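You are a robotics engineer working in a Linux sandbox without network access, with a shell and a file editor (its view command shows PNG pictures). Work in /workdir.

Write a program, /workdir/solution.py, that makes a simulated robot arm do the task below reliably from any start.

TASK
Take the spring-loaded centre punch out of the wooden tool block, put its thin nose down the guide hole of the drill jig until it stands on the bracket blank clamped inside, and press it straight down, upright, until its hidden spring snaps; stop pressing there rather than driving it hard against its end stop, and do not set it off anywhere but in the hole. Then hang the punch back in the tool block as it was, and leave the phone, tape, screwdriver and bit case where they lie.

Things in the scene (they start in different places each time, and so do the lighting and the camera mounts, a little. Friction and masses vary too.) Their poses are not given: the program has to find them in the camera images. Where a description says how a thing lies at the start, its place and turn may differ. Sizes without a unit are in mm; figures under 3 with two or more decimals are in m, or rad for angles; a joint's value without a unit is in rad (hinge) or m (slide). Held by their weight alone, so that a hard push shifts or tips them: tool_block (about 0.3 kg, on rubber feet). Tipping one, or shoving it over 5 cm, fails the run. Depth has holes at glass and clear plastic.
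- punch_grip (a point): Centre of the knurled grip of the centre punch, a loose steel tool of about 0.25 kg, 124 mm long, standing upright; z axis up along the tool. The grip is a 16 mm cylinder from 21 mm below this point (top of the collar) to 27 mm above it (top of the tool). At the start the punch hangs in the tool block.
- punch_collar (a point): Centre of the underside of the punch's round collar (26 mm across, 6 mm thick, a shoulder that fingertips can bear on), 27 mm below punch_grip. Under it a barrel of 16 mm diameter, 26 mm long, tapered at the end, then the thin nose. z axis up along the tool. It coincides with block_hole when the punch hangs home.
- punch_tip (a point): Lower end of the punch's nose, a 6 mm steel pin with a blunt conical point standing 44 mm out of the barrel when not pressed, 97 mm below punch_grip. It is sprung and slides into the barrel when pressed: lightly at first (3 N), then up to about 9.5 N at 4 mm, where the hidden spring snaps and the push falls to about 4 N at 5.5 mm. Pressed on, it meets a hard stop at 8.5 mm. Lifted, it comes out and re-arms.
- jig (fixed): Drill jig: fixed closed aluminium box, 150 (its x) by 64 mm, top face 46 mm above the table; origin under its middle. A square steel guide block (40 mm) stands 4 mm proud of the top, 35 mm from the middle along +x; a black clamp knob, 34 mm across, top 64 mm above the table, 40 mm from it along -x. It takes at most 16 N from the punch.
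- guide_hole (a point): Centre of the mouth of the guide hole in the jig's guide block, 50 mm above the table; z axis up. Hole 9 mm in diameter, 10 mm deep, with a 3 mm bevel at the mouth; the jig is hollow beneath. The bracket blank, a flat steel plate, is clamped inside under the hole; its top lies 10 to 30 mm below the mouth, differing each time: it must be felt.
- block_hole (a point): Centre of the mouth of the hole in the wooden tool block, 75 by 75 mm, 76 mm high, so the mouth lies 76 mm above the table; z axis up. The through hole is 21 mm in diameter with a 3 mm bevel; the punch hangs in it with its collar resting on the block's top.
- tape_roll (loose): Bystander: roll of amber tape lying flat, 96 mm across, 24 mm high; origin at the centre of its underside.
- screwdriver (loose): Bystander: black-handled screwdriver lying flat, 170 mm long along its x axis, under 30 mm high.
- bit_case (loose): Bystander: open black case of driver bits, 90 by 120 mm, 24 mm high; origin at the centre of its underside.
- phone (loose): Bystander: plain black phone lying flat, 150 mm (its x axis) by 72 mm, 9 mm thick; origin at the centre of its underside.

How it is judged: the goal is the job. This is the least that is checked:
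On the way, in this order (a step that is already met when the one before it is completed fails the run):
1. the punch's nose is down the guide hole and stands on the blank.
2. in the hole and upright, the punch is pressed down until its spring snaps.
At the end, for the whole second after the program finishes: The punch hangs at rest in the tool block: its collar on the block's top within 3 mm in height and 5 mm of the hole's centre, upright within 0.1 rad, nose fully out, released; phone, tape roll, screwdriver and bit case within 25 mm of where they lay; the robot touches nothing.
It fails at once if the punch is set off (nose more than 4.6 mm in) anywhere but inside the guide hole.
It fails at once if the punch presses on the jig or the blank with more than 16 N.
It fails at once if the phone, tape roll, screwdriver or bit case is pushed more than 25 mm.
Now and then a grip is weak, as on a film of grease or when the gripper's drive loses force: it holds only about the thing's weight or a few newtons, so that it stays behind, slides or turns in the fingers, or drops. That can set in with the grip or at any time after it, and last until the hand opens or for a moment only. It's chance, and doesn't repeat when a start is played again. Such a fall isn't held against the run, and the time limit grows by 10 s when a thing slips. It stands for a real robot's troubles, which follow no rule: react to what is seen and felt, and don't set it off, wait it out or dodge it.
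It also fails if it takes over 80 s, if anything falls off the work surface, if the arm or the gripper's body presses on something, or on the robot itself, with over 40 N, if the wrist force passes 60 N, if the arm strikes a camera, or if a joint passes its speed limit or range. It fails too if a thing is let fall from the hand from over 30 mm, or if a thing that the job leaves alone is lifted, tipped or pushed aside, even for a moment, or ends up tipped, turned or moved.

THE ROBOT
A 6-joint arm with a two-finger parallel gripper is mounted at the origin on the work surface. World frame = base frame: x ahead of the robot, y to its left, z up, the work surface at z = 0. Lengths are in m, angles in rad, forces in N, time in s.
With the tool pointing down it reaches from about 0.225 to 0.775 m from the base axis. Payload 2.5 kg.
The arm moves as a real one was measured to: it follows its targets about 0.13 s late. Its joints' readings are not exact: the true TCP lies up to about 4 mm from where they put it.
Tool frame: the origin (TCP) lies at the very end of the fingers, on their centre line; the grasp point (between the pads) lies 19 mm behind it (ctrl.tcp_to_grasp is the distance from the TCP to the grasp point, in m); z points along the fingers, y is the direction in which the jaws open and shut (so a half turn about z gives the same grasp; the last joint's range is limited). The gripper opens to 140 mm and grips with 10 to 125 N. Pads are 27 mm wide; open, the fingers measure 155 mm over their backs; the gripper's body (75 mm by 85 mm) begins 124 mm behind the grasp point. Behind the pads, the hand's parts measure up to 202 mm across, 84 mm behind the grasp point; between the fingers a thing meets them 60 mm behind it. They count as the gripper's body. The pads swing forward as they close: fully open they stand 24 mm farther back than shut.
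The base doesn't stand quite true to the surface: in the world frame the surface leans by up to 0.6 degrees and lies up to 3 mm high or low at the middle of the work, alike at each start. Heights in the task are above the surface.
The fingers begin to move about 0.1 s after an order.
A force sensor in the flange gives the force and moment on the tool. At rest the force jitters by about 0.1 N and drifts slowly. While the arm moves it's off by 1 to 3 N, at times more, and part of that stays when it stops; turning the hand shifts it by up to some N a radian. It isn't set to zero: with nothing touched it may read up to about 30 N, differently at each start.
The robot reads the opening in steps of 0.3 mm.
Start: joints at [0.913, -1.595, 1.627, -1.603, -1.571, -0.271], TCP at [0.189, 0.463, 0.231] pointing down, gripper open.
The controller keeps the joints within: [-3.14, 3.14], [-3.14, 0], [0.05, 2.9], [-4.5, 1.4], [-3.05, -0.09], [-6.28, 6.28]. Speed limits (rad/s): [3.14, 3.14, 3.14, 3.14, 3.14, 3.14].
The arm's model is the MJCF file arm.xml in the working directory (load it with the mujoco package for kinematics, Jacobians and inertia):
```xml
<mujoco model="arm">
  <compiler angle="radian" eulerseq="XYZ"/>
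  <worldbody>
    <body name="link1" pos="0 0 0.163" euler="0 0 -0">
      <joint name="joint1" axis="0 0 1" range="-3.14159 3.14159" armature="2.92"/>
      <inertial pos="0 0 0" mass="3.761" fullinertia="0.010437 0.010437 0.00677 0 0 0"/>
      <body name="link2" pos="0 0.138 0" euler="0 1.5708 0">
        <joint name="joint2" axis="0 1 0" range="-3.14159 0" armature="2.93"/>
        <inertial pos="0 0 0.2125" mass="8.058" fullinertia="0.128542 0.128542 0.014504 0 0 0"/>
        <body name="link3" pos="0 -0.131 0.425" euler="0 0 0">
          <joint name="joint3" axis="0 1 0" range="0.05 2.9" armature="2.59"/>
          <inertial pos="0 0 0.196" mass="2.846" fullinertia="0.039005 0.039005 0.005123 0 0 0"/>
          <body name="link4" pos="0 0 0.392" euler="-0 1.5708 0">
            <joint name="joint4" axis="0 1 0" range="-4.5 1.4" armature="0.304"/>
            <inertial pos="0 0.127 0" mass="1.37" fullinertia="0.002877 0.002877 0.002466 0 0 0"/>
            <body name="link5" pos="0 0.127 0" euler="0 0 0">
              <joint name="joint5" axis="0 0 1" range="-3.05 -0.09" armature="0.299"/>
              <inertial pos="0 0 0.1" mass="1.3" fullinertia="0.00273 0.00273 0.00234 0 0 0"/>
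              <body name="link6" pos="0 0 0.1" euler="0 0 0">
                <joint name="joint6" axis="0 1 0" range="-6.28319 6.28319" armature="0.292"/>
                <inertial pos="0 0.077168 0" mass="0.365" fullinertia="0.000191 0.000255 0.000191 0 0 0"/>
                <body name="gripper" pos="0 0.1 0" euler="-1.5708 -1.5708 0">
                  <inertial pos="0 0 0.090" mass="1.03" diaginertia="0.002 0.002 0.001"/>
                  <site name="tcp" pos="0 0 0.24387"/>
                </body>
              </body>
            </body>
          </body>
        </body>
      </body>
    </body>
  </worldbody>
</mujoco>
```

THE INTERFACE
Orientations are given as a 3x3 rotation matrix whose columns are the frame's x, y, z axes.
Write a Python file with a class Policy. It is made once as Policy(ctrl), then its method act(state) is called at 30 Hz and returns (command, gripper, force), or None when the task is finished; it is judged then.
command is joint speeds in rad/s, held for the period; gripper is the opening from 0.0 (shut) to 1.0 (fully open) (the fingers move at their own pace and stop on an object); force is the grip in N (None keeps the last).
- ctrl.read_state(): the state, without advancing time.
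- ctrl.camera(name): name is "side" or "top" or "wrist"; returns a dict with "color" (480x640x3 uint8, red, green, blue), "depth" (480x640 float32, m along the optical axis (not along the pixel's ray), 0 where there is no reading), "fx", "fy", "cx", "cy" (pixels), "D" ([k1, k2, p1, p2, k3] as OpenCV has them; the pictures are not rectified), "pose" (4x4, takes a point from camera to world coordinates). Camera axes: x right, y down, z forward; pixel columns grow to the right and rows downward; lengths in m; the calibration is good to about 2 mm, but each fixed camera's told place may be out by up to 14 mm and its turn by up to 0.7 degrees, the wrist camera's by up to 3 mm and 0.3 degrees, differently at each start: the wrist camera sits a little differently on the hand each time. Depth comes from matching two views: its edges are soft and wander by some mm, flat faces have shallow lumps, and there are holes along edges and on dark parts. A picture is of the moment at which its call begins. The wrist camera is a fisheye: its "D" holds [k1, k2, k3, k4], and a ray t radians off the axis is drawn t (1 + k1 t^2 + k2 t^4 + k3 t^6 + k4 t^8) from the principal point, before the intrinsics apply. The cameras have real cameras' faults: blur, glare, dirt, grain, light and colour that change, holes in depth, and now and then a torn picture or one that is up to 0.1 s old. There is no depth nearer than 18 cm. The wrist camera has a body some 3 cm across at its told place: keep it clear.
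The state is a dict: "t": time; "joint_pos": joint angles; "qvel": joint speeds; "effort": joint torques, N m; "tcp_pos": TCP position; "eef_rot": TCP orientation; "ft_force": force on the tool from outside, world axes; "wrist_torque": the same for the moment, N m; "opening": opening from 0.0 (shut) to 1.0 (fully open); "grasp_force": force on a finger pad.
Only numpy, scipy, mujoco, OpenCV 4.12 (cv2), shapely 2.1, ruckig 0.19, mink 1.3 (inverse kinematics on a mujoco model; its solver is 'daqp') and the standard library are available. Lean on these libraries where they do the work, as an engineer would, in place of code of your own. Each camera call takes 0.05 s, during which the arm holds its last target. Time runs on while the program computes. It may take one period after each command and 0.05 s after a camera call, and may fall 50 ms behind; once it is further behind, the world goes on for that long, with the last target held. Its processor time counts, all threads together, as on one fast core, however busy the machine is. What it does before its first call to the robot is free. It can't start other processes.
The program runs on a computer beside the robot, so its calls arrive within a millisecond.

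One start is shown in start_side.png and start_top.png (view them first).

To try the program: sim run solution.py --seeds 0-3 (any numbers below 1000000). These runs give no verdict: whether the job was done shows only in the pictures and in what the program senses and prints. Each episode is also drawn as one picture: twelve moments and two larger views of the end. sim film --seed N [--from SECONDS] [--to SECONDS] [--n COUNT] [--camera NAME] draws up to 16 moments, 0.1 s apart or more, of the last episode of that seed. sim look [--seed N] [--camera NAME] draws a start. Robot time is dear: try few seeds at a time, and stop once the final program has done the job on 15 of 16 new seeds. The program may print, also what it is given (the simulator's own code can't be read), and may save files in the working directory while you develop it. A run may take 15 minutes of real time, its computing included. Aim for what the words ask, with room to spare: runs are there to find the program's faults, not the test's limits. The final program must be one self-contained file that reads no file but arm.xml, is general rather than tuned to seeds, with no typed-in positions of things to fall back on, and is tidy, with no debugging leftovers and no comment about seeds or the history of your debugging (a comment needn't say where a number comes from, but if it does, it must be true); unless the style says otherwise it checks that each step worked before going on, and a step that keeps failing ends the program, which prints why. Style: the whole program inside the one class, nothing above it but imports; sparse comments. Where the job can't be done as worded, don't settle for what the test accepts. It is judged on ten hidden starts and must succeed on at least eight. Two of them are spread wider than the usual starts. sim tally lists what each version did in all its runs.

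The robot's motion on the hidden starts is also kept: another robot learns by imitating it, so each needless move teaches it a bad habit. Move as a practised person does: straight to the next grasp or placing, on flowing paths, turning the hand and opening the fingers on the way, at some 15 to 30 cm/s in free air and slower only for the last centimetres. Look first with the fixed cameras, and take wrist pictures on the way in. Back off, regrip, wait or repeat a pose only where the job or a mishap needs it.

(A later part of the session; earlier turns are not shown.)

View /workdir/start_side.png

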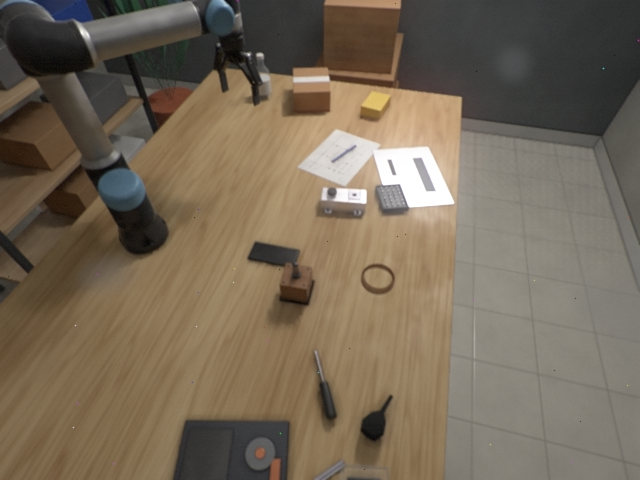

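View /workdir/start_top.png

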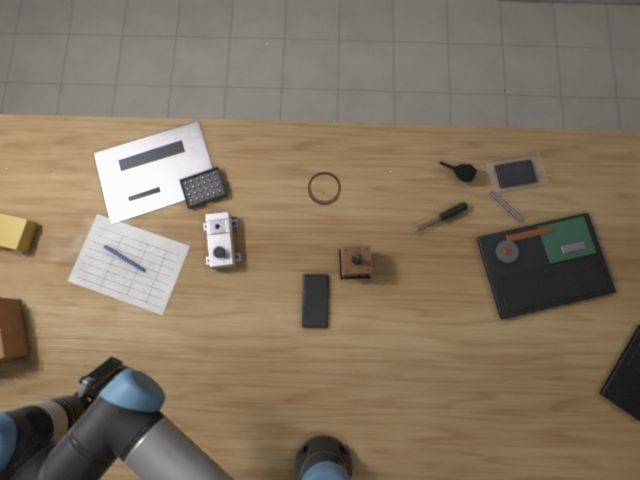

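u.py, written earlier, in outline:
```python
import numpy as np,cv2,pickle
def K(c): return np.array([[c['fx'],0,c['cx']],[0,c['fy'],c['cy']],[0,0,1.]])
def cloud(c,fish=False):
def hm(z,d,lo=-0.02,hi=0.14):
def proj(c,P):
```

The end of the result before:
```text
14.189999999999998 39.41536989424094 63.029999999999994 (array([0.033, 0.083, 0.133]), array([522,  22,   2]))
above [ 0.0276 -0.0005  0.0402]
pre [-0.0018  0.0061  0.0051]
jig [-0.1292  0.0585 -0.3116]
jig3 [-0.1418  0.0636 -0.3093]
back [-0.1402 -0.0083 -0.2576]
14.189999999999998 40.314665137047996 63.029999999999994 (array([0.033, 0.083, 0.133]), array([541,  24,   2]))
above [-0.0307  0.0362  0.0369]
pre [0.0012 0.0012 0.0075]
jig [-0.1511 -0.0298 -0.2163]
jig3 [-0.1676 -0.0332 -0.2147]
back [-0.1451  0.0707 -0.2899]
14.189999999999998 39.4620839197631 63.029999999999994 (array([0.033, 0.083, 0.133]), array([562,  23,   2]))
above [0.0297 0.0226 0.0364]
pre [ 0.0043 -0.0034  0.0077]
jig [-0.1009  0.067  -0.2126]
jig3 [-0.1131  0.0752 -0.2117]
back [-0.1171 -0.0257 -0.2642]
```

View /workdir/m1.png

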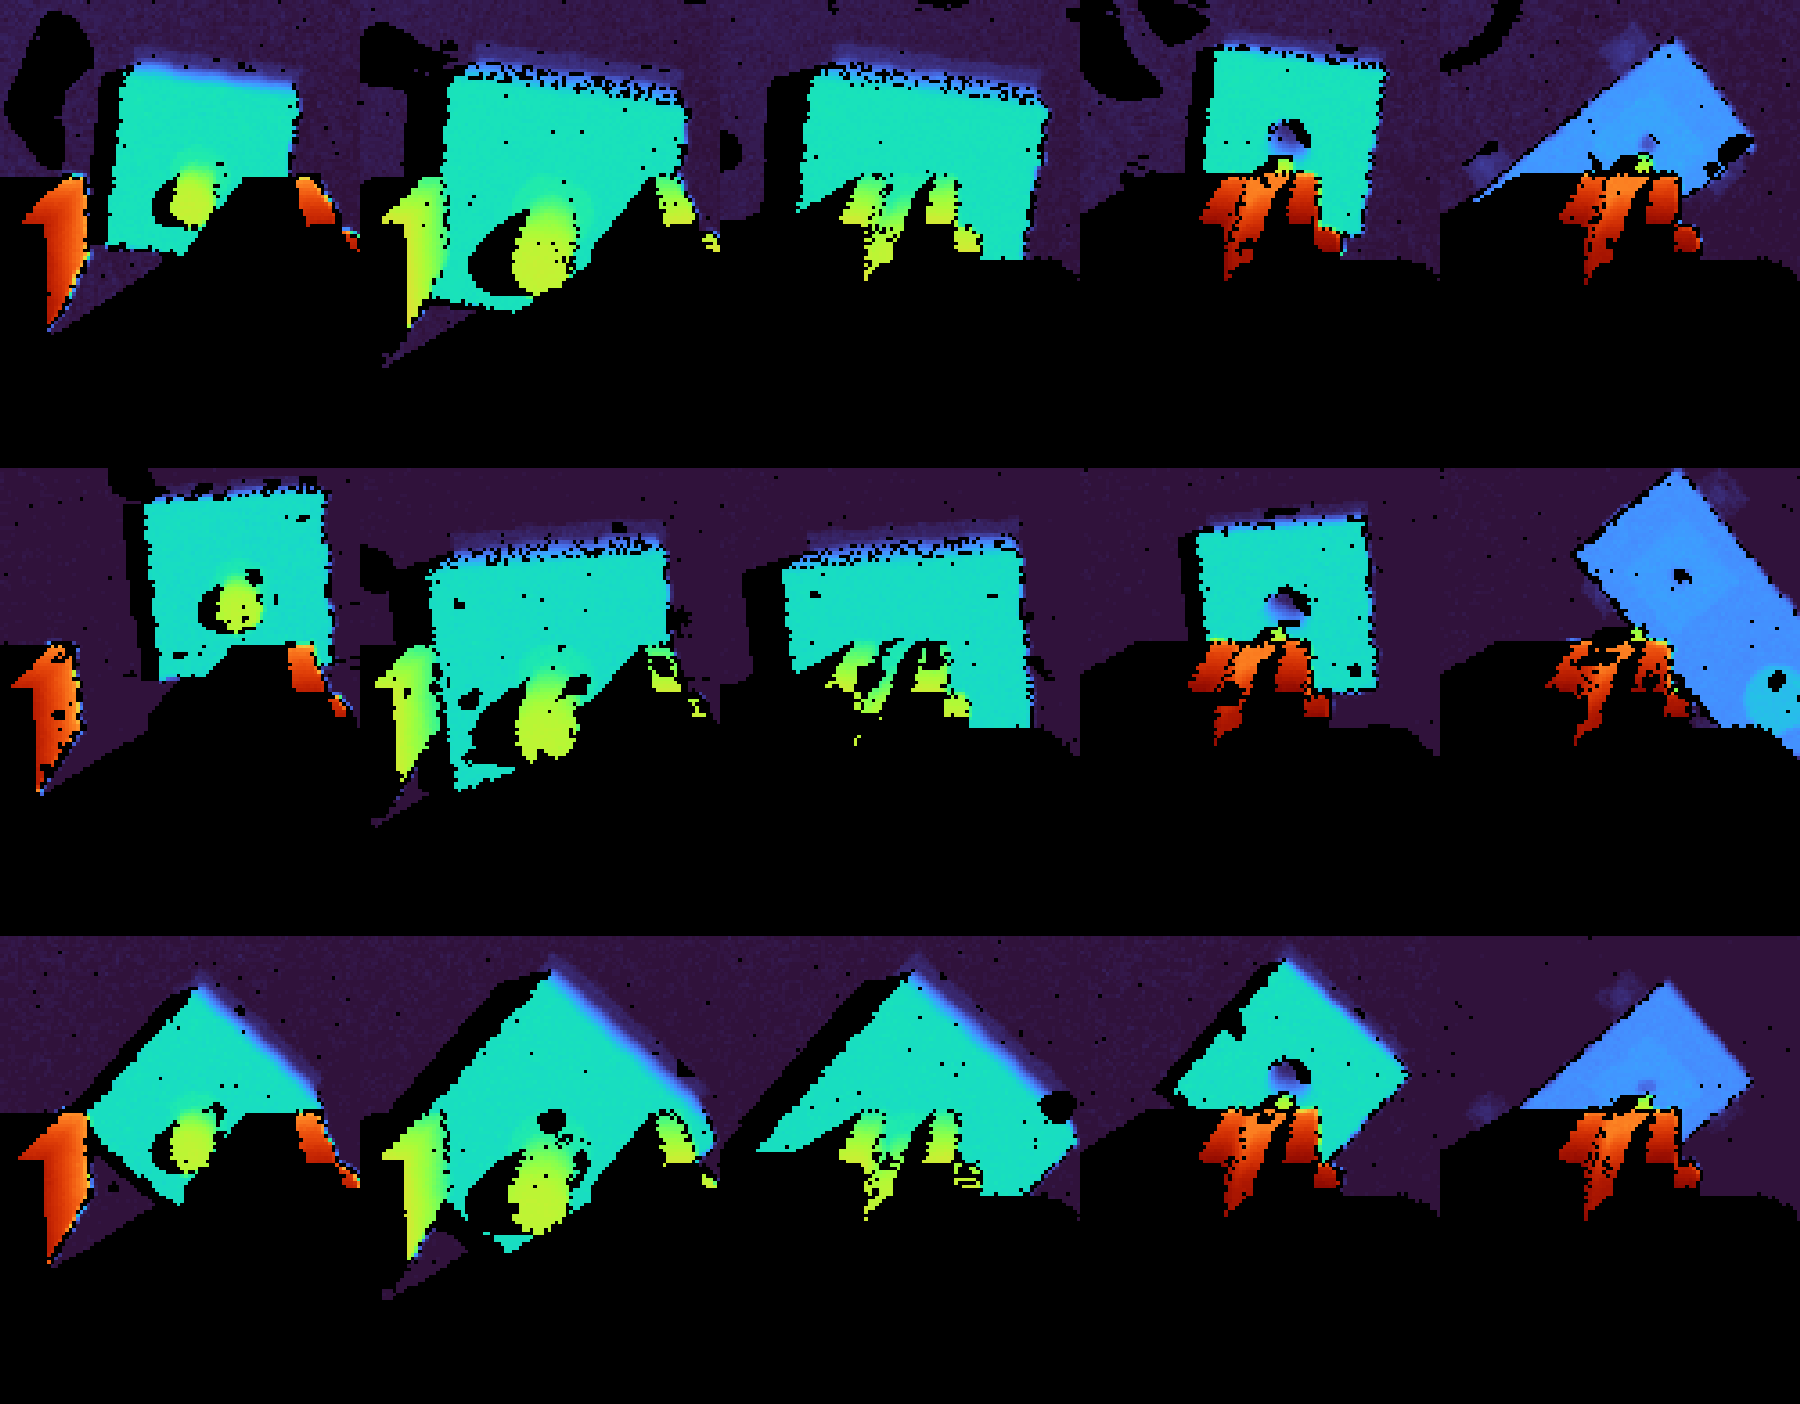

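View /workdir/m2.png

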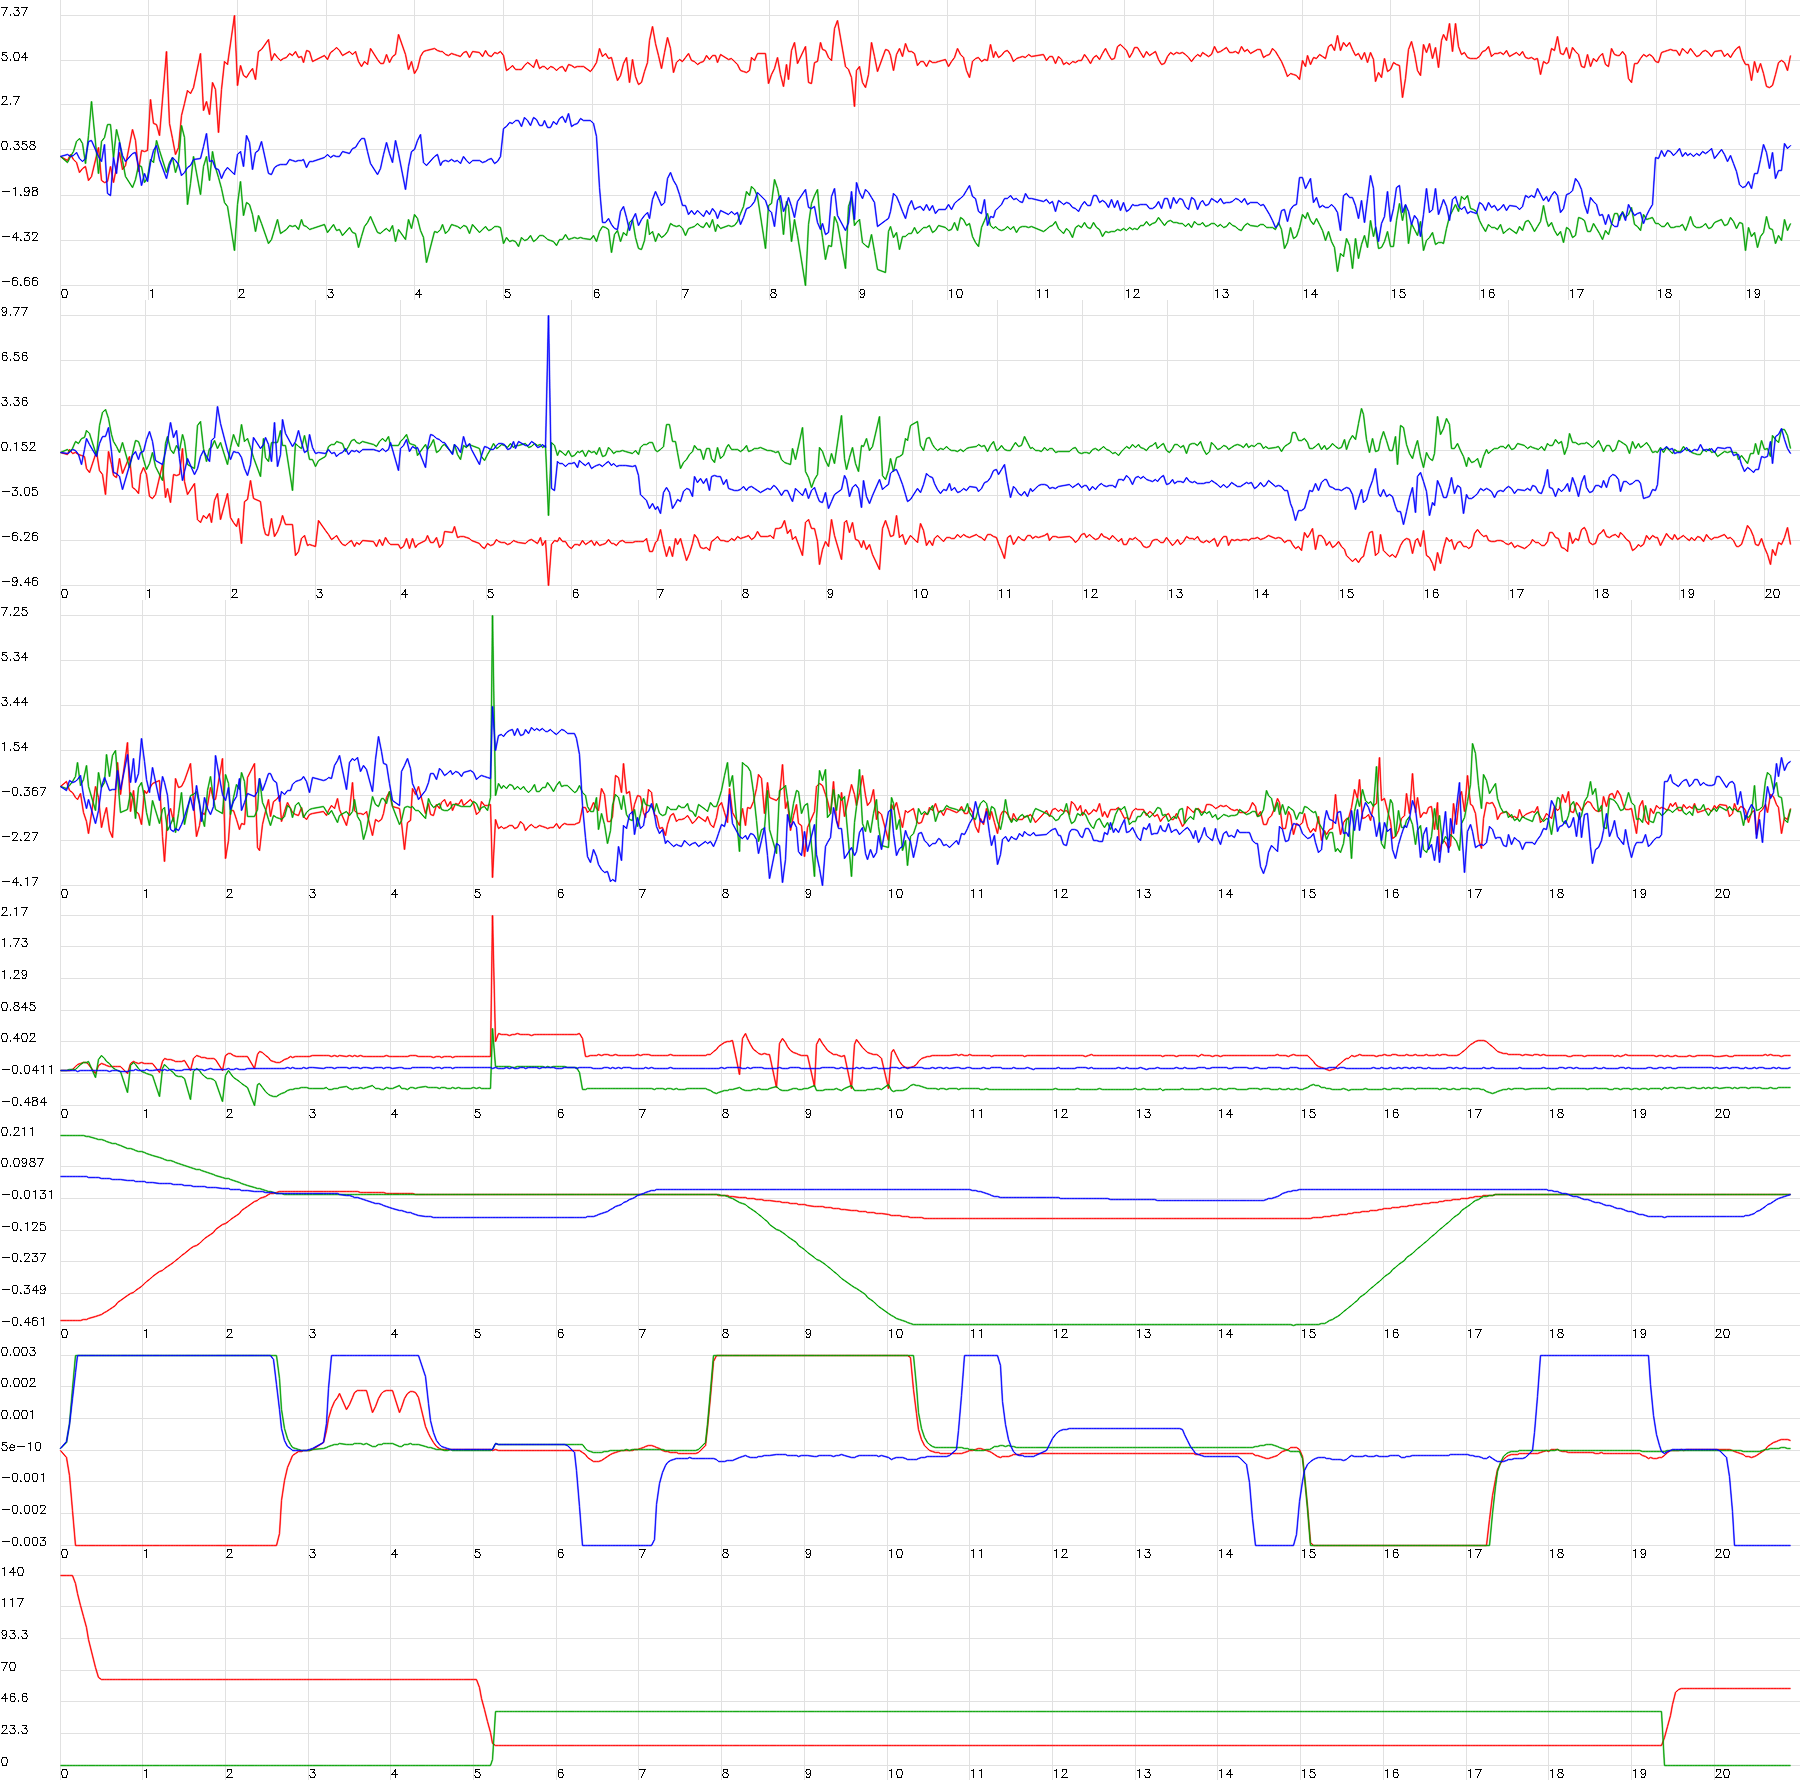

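```bash
cd /workdir; python -c "
from u import *
rows=[]
for i in range(8):
    o=pickle.load(open(f'd/s{i}.pkl','rb')); st=o['st']; c=o['wrist'][0]
    y,x=np.meshgrid(np.arange(-.1,.1,.00025),np.arange(.03,-.025,-.00025))
    P=np.stack([x,y,x*0-.024],-1).reshape(-1,3)@st['eef_rot'].T+st['tcp_pos']
    uv=proj(c,P).reshape(*x.shape,2).astype('f4')
    im=cv2.remap(c['color'][...,::-1],uv[...,0],uv[...,1],cv2.INTER_CUBIC); im=(255*(im/255)**.6).astype('u1')
    for yy in(-.07,.07): im[::4,int((yy+.1)/.00025)]=(0,0,255)
    im[int((.03-.0135)/.00025),::4]=(0,0,255)
    rows.append(im)
    W=(cloud(c,True)-st['tcp_pos'])@st['eef_rot']; k=(c['depth']>0)&(W[...,2]<0)&(W[...,2]>-.05)&(abs(W[...,0])<.03)&(abs(W[...,1])<.09)
    Q=W[k]; print(len(Q),[np.percentile(Q[Q[:,1]*s>0],[5,50,95],axis=0).T.round(4).ravel() for s in(-1,)])
cv2.imwrite('m.png',np.hstack([np.vstack(rows[:4]),np.vstack(rows[4:])]))"
```

View /workdir/m.png

```text
406 [array([-0.0124,  0.0005,  0.0115, -0.0748, -0.0705, -0.0695, -0.0487, -0.0382, -0.0238])]
349 [array([-0.0123,  0.0019,  0.0138, -0.0754, -0.0707, -0.0698, -0.049 , -0.0387, -0.0213])]
353 [array([-0.0131,  0.    ,  0.0117, -0.0792, -0.0733, -0.0724, -0.0486, -0.0385, -0.0188])]
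354 [array([-0.0122,  0.0013,  0.0115, -0.0744, -0.0699, -0.0692, -0.049 , -0.0394, -0.0243])]
371 [array([-0.0102,  0.0046,  0.0137, -0.0776, -0.0708, -0.07  , -0.0488, -0.0368, -0.015 ])]
373 [array([-0.0094,  0.0036,  0.0158, -0.0756, -0.0705, -0.0698, -0.0488, -0.0377, -0.0185])]
352 [array([-0.0121,  0.0015,  0.0128, -0.0746, -0.0698, -0.069 , -0.049 , -0.0401, -0.0242])]
379 [array([-0.0115,  0.0026,  0.0129, -0.0763, -0.0716, -0.0707, -0.0491, -0.0386, -0.0234])]
```

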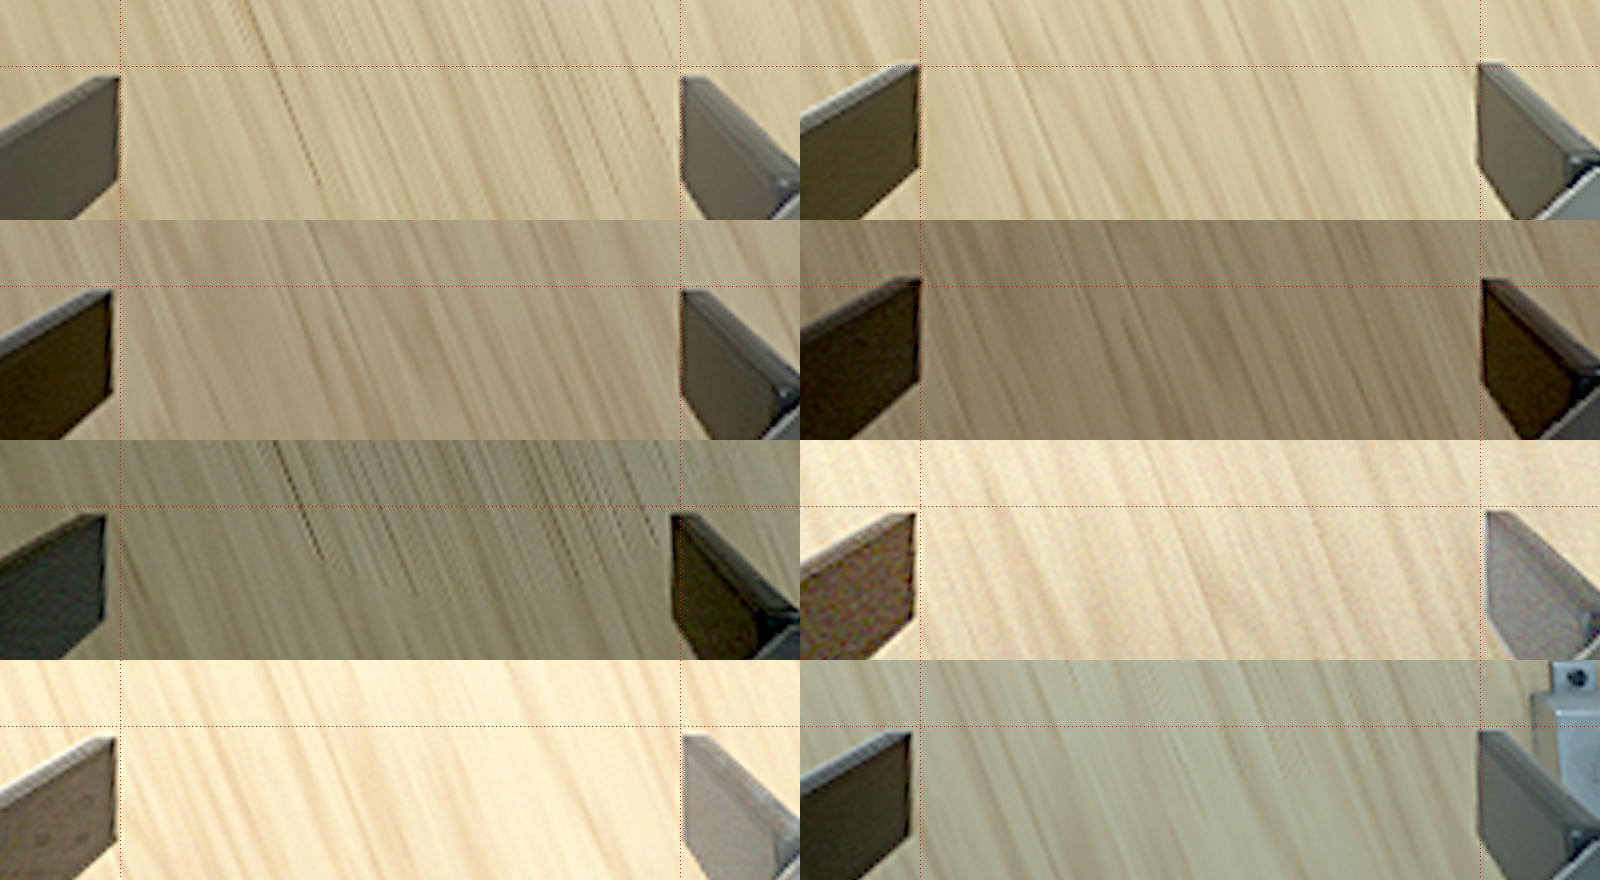

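```bash
cd /workdir; cat > p1.py <<'E'
from u import *
import glob
from scipy.ndimage import gaussian_filter1d as g1
def samp(c,P):
    uv=proj(c,P.reshape(-1,3)).reshape(*P.shape[:-1],2).astype('f4')
    return cv2.remap(c['color'].astype('f4'),uv[...,0],uv[...,1],cv2.INTER_CUBIC)
def cal(c,st):
    def edge(P,s):
        I=samp(c,P@st['eef_rot'].T+st['tcp_pos']).mean(2).mean(0); d=-g1(I,4,order=1); return s[d.argmax()],d.max()*10/I.max()
    s=np.arange(-.008,.008,.0002); ys=[];xs=[]
    for sg in(-1,1):
        a,b=np.meshgrid(s,np.linspace(-.006,.006,12)); e,q=edge(np.stack([b,sg*(.07+a),a*0-.024],-1),s); ys.append(sg*(.07+e))
        a,b=np.meshgrid(s,np.linspace(.0015,.005,6)); e,q2=edge(np.stack([.0135-a,ys[-1]+sg*b,a*0-.024],-1),s); xs.append(.0135-e)
    return np.array(ys+xs+[ys[1]-ys[0],q/1e3,q2/1e3])*1000
for i in range(8):
    o=pickle.load(open(f'd/s{i}.pkl','rb')); print([cal(c,o['st']).round(2) for c in o['wrist']])
rows=[]
for f in sorted(glob.glob('d/e_*')):
    log,pics=pickle.load(open(f,'rb')); r=[]
    for t,st,c in pics:
        if t=='mv':
            T=np.eye(4);T[:3,:3]=st['eef_rot'];T[:3,3]=st['tcp_pos']; P=cloud(c,True); k=(c['depth']>0)&(abs(P[...,2]-.076)<.008)&(P[...,0]>.4)&(abs(P[...,1])<.33)&(c['depth']<.5)
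            print(round(st['t'],2),(np.linalg.inv(T)@c['pose'])[:3,3],st['tcp_pos'],np.median(P[k],0) if k.any() else '')
        if t in('shut','up','jig','jig2','back'):
            W=(cloud(c,True)-st['tcp_pos'])@st['eef_rot']; k=(c['depth']>0)&(abs(W[...,1])<.0055)&(abs(W[...,0])<.04)&(W[...,2]<.1)
            im=np.full((640,320,3),255,'u1')
            for z in np.arange(-.06,.1,.01): cv2.line(im,(0,int((z+.06)*4000)),(320,int((z+.06)*4000)),(220,)*3)
            for x in(-.008,0,.008,.013): cv2.line(im,(int((x+.04)*4000),0),(int((x+.04)*4000),640),(220,)*3)
            for p in W[k]: cv2.circle(im,(int((p[0]+.04)*4000),int((p[2]+.06)*4000)),2,(255,0,0) if p[1]>0 else (0,0,255),-1)
            r.append(im)
    rows.append(np.hstack(r))
cv2.imwrite('m.png',np.vstack(rows))
E
python p1.py
```

View /workdir/m.png

```text
[array([-70.2 ,  70.  ,  10.9 ,  10.9 , 140.2 ,   0.67,   0.5 ]), array([-70.2 ,  70.  ,  10.9 ,  10.9 , 140.2 ,   0.67,   0.5 ])]
[array([-71.8 ,  69.8 ,  12.1 ,  12.5 , 141.6 ,   0.7 ,   0.65]), array([-71.8 ,  69.8 ,  12.1 ,  12.5 , 141.6 ,   0.7 ,   0.65])]
[array([-73.6 ,  67.6 ,  11.5 ,  11.9 , 141.2 ,   0.81,   0.71]), array([-73.6 ,  67.6 ,  11.5 ,  11.9 , 141.2 ,   0.81,   0.71])]
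[array([-70.8 ,  70.4 ,  10.5 ,  11.3 , 141.2 ,   0.46,   0.48]), array([-70.8 ,  70.4 ,  10.5 ,  11.3 , 141.2 ,   0.45,   0.48])]
[array([-70.2 ,  69.  ,  13.3 ,  14.3 , 139.2 ,   0.69,   0.53]), array([-70.2 ,  69.  ,  13.3 ,  14.3 , 139.2 ,   0.69,   0.53])]
[array([-70.  ,  70.  ,  15.5 ,  15.5 , 140.  ,   0.82,   0.73]), array([-69.8 ,  70.  ,  15.5 ,  15.5 , 139.8 ,   0.83,   0.73])]
[array([-71.2 ,  71.4 ,  11.9 ,  12.5 , 142.6 ,   0.44,   0.58]), array([-71.2 ,  71.4 ,  11.9 ,  12.3 , 142.6 ,   0.44,   0.59])]
[array([-72.2 ,  69.  ,  11.7 ,  12.3 , 141.2 ,   0.57,   0.55]), array([-72.2 ,  69.  ,  11.7 ,  12.3 , 141.2 ,   0.57,   0.55])]
0.35 [ 0.0663  0.0188 -0.2235] [0.1954 0.4564 0.2277] 
0.73 [ 0.0663  0.0188 -0.2235] [0.2594 0.4105 0.2173] 
1.12 [ 0.0663  0.0188 -0.2235] [0.3426 0.3588 0.2067] 
1.5 [ 0.0663  0.0188 -0.2235] [0.4259 0.3071 0.1962] [0.57   0.2045 0.0767]
1.88 [ 0.0663  0.0188 -0.2235] [0.5092 0.2553 0.1856] [0.5795 0.2003 0.0775]
2.27 [ 0.0663  0.0188 -0.2235] [0.5796 0.2058 0.1748] [0.5935 0.206  0.0781]
3.18 [ 0.0663  0.0188 -0.2235] [0.5907 0.1947 0.1677] [0.5944 0.206  0.0782]
3.5 [ 0.0663  0.0188 -0.2235] [0.5884 0.1948 0.1456] [0.5947 0.2058 0.0782]
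3.82 [ 0.0663  0.0188 -0.2235] [0.586  0.1948 0.1189] [0.5958 0.2058 0.0783]
4.13 [ 0.0663  0.0188 -0.2235] [0.5835 0.1949 0.0939] [0.597  0.2056 0.0783]
7.87 [ 0.0663  0.0188 -0.2235] [0.5913 0.1808 0.1848] [0.5977 0.202  0.0784]
8.32 [ 0.0663  0.0188 -0.2235] [0.617  0.0913 0.1848] [0.5859 0.1934 0.0789]
8.77 [ 0.0663  0.0188 -0.2235] [ 0.6426 -0.0086  0.1848] [0.5849 0.1879 0.0794]
9.22 [ 0.0663  0.0188 -0.2235] [ 0.6682 -0.105   0.1847] [0.5855 0.1872 0.08  ]
0.35 [ 0.0663  0.0188 -0.2235] [0.1954 0.4563 0.2283] 
0.73 [ 0.0663  0.0188 -0.2235] [0.2466 0.3926 0.2205] 
1.12 [ 0.0663  0.0188 -0.2235] [0.3049 0.3095 0.2125] 
1.5 [ 0.0663  0.0188 -0.2235] [0.3632 0.2263 0.2045] 
1.88 [ 0.0663  0.0188 -0.2235] [0.4214 0.143  0.1965] 
2.27 [ 0.0663  0.0188 -0.2235] [0.4797 0.0597 0.1886] [ 0.5916 -0.0932  0.0741]
2.65 [ 0.0663  0.0188 -0.2235] [ 0.538  -0.0237  0.1806] [ 0.6019 -0.1005  0.0745]
3.03 [ 0.0663  0.0188 -0.2235] [ 0.5868 -0.0847  0.1723] [ 0.609  -0.1059  0.0749]
3.88 [ 0.0663  0.0188 -0.2235] [ 0.5934 -0.0915  0.1678] [ 0.6116 -0.1042  0.075 ]
4.2 [ 0.0663  0.0188 -0.2235] [ 0.5966 -0.0952  0.1456] [ 0.6145 -0.1001  0.0751]
4.52 [ 0.0663  0.0188 -0.2235] [ 0.5999 -0.0991  0.119 ] [ 0.6166 -0.0991  0.0753]
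4.83 [ 0.0663  0.0188 -0.2235] [ 0.6031 -0.103   0.0931] [ 0.6188 -0.1002  0.0755]
8.63 [ 0.0663  0.0188 -0.2235] [ 0.5923 -0.0911  0.1846] [ 0.6093 -0.1068  0.0749]
9.08 [ 0.0663  0.0188 -0.2235] [ 0.5438 -0.0013  0.1849] [ 0.6022 -0.1015  0.0743]
9.53 [ 0.0663  0.0188 -0.2235] [0.494  0.0986 0.1848] [ 0.599  -0.0867  0.0738]
9.98 [ 0.0663  0.0188 -0.2235] [0.444  0.1954 0.1848] [0.4259 0.2063 0.0738]
0.35 [ 0.0663  0.0188 -0.2235] [0.1954 0.4568 0.228 ] 
0.73 [ 0.0663  0.0188 -0.2235] [0.2593 0.4245 0.2186] 
1.12 [ 0.0663  0.0188 -0.2235] [0.3425 0.3898 0.2092] 
1.5 [ 0.0663  0.0188 -0.2235] [0.4258 0.3551 0.1997] [0.6092 0.2641 0.0759]
1.88 [ 0.0663  0.0188 -0.2235] [0.5091 0.3204 0.1903] [0.6248 0.2572 0.0761]
2.27 [ 0.0663  0.0188 -0.2235] [0.5923 0.2857 0.1809] [0.635  0.2586 0.0763]
3.38 [ 0.0666  0.0189 -0.2246] [0.6445 0.2537 0.1677] [0.6435 0.264  0.0764]
3.7 [ 0.0663  0.0188 -0.2235] [0.6414 0.2533 0.1456] [0.6438 0.2637 0.0765]
4.02 [ 0.0663  0.0188 -0.2235] [0.6381 0.253  0.119 ] [0.6449 0.2633 0.0766]
4.33 [ 0.0663  0.0188 -0.2235] [0.6348 0.2526 0.0934] [0.646  0.2617 0.0767]
8.13 [ 0.0663  0.0188 -0.2235] [0.6265 0.2382 0.1847] [0.6396 0.2588 0.0764]
8.58 [ 0.0663  0.0188 -0.2235] [0.6114 0.1486 0.1848] [0.6324 0.2499 0.0765]
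9.03 [ 0.0663  0.0188 -0.2235] [0.596  0.0486 0.1848] [0.633  0.2473 0.0768]
9.48 [ 0.0663  0.0188 -0.2235] [ 0.5805 -0.0513  0.1848] [0.634  0.2453 0.0771]
9.93 [ 0.0663  0.0188 -0.2235] [ 0.5651 -0.1511  0.1848] [0.6354 0.2427 0.0772]
```

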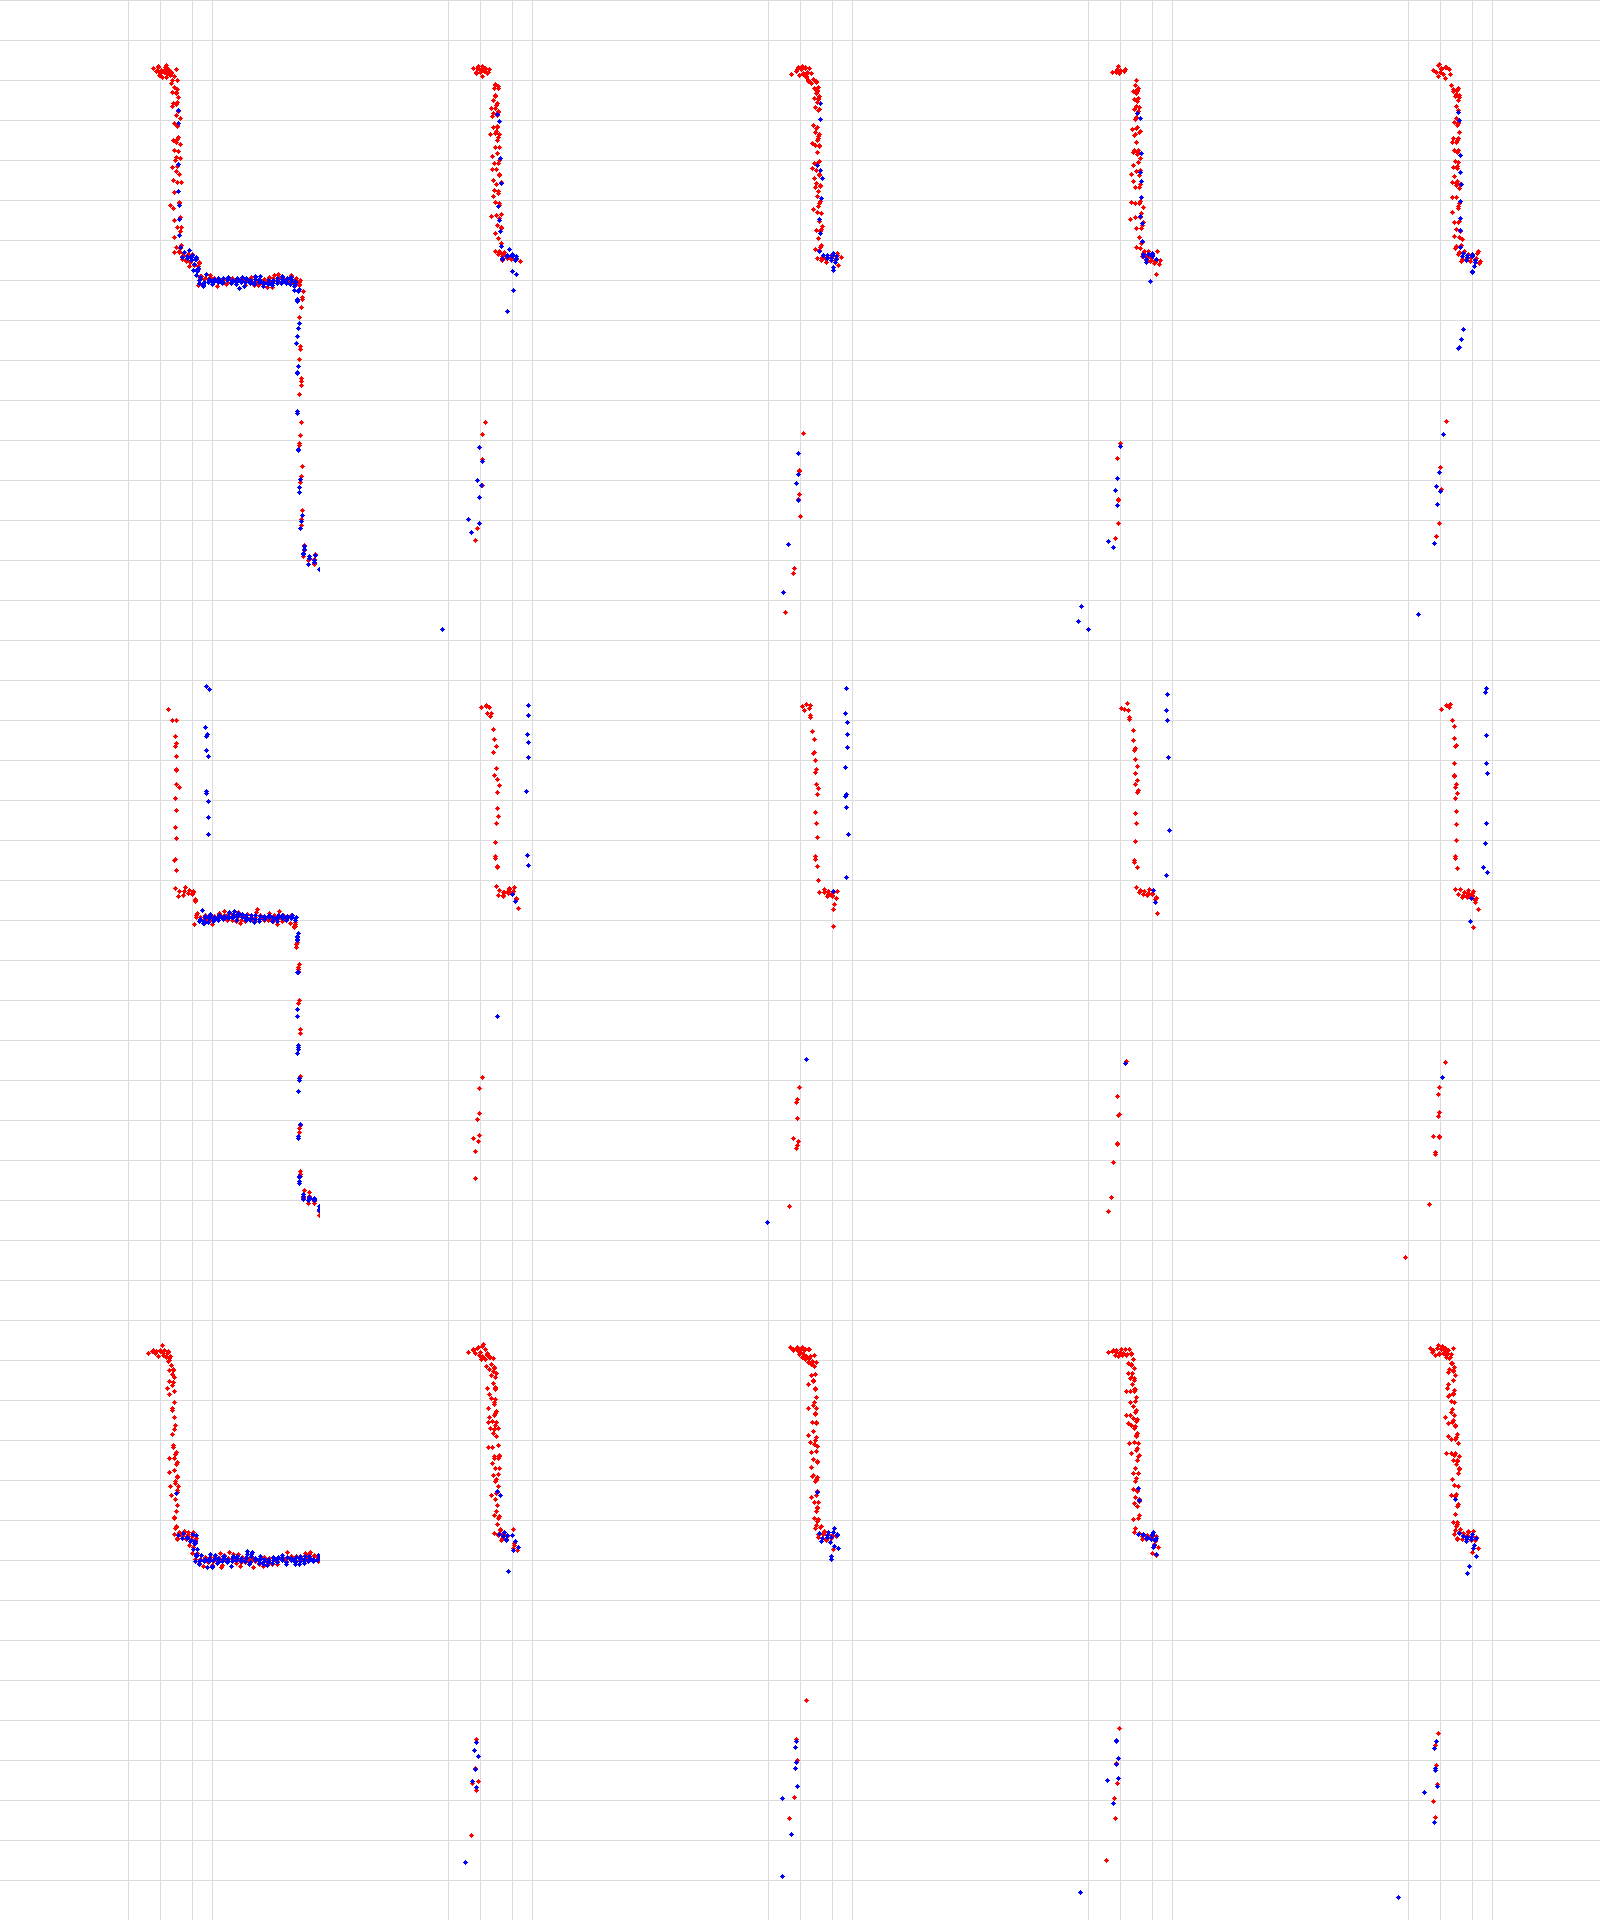

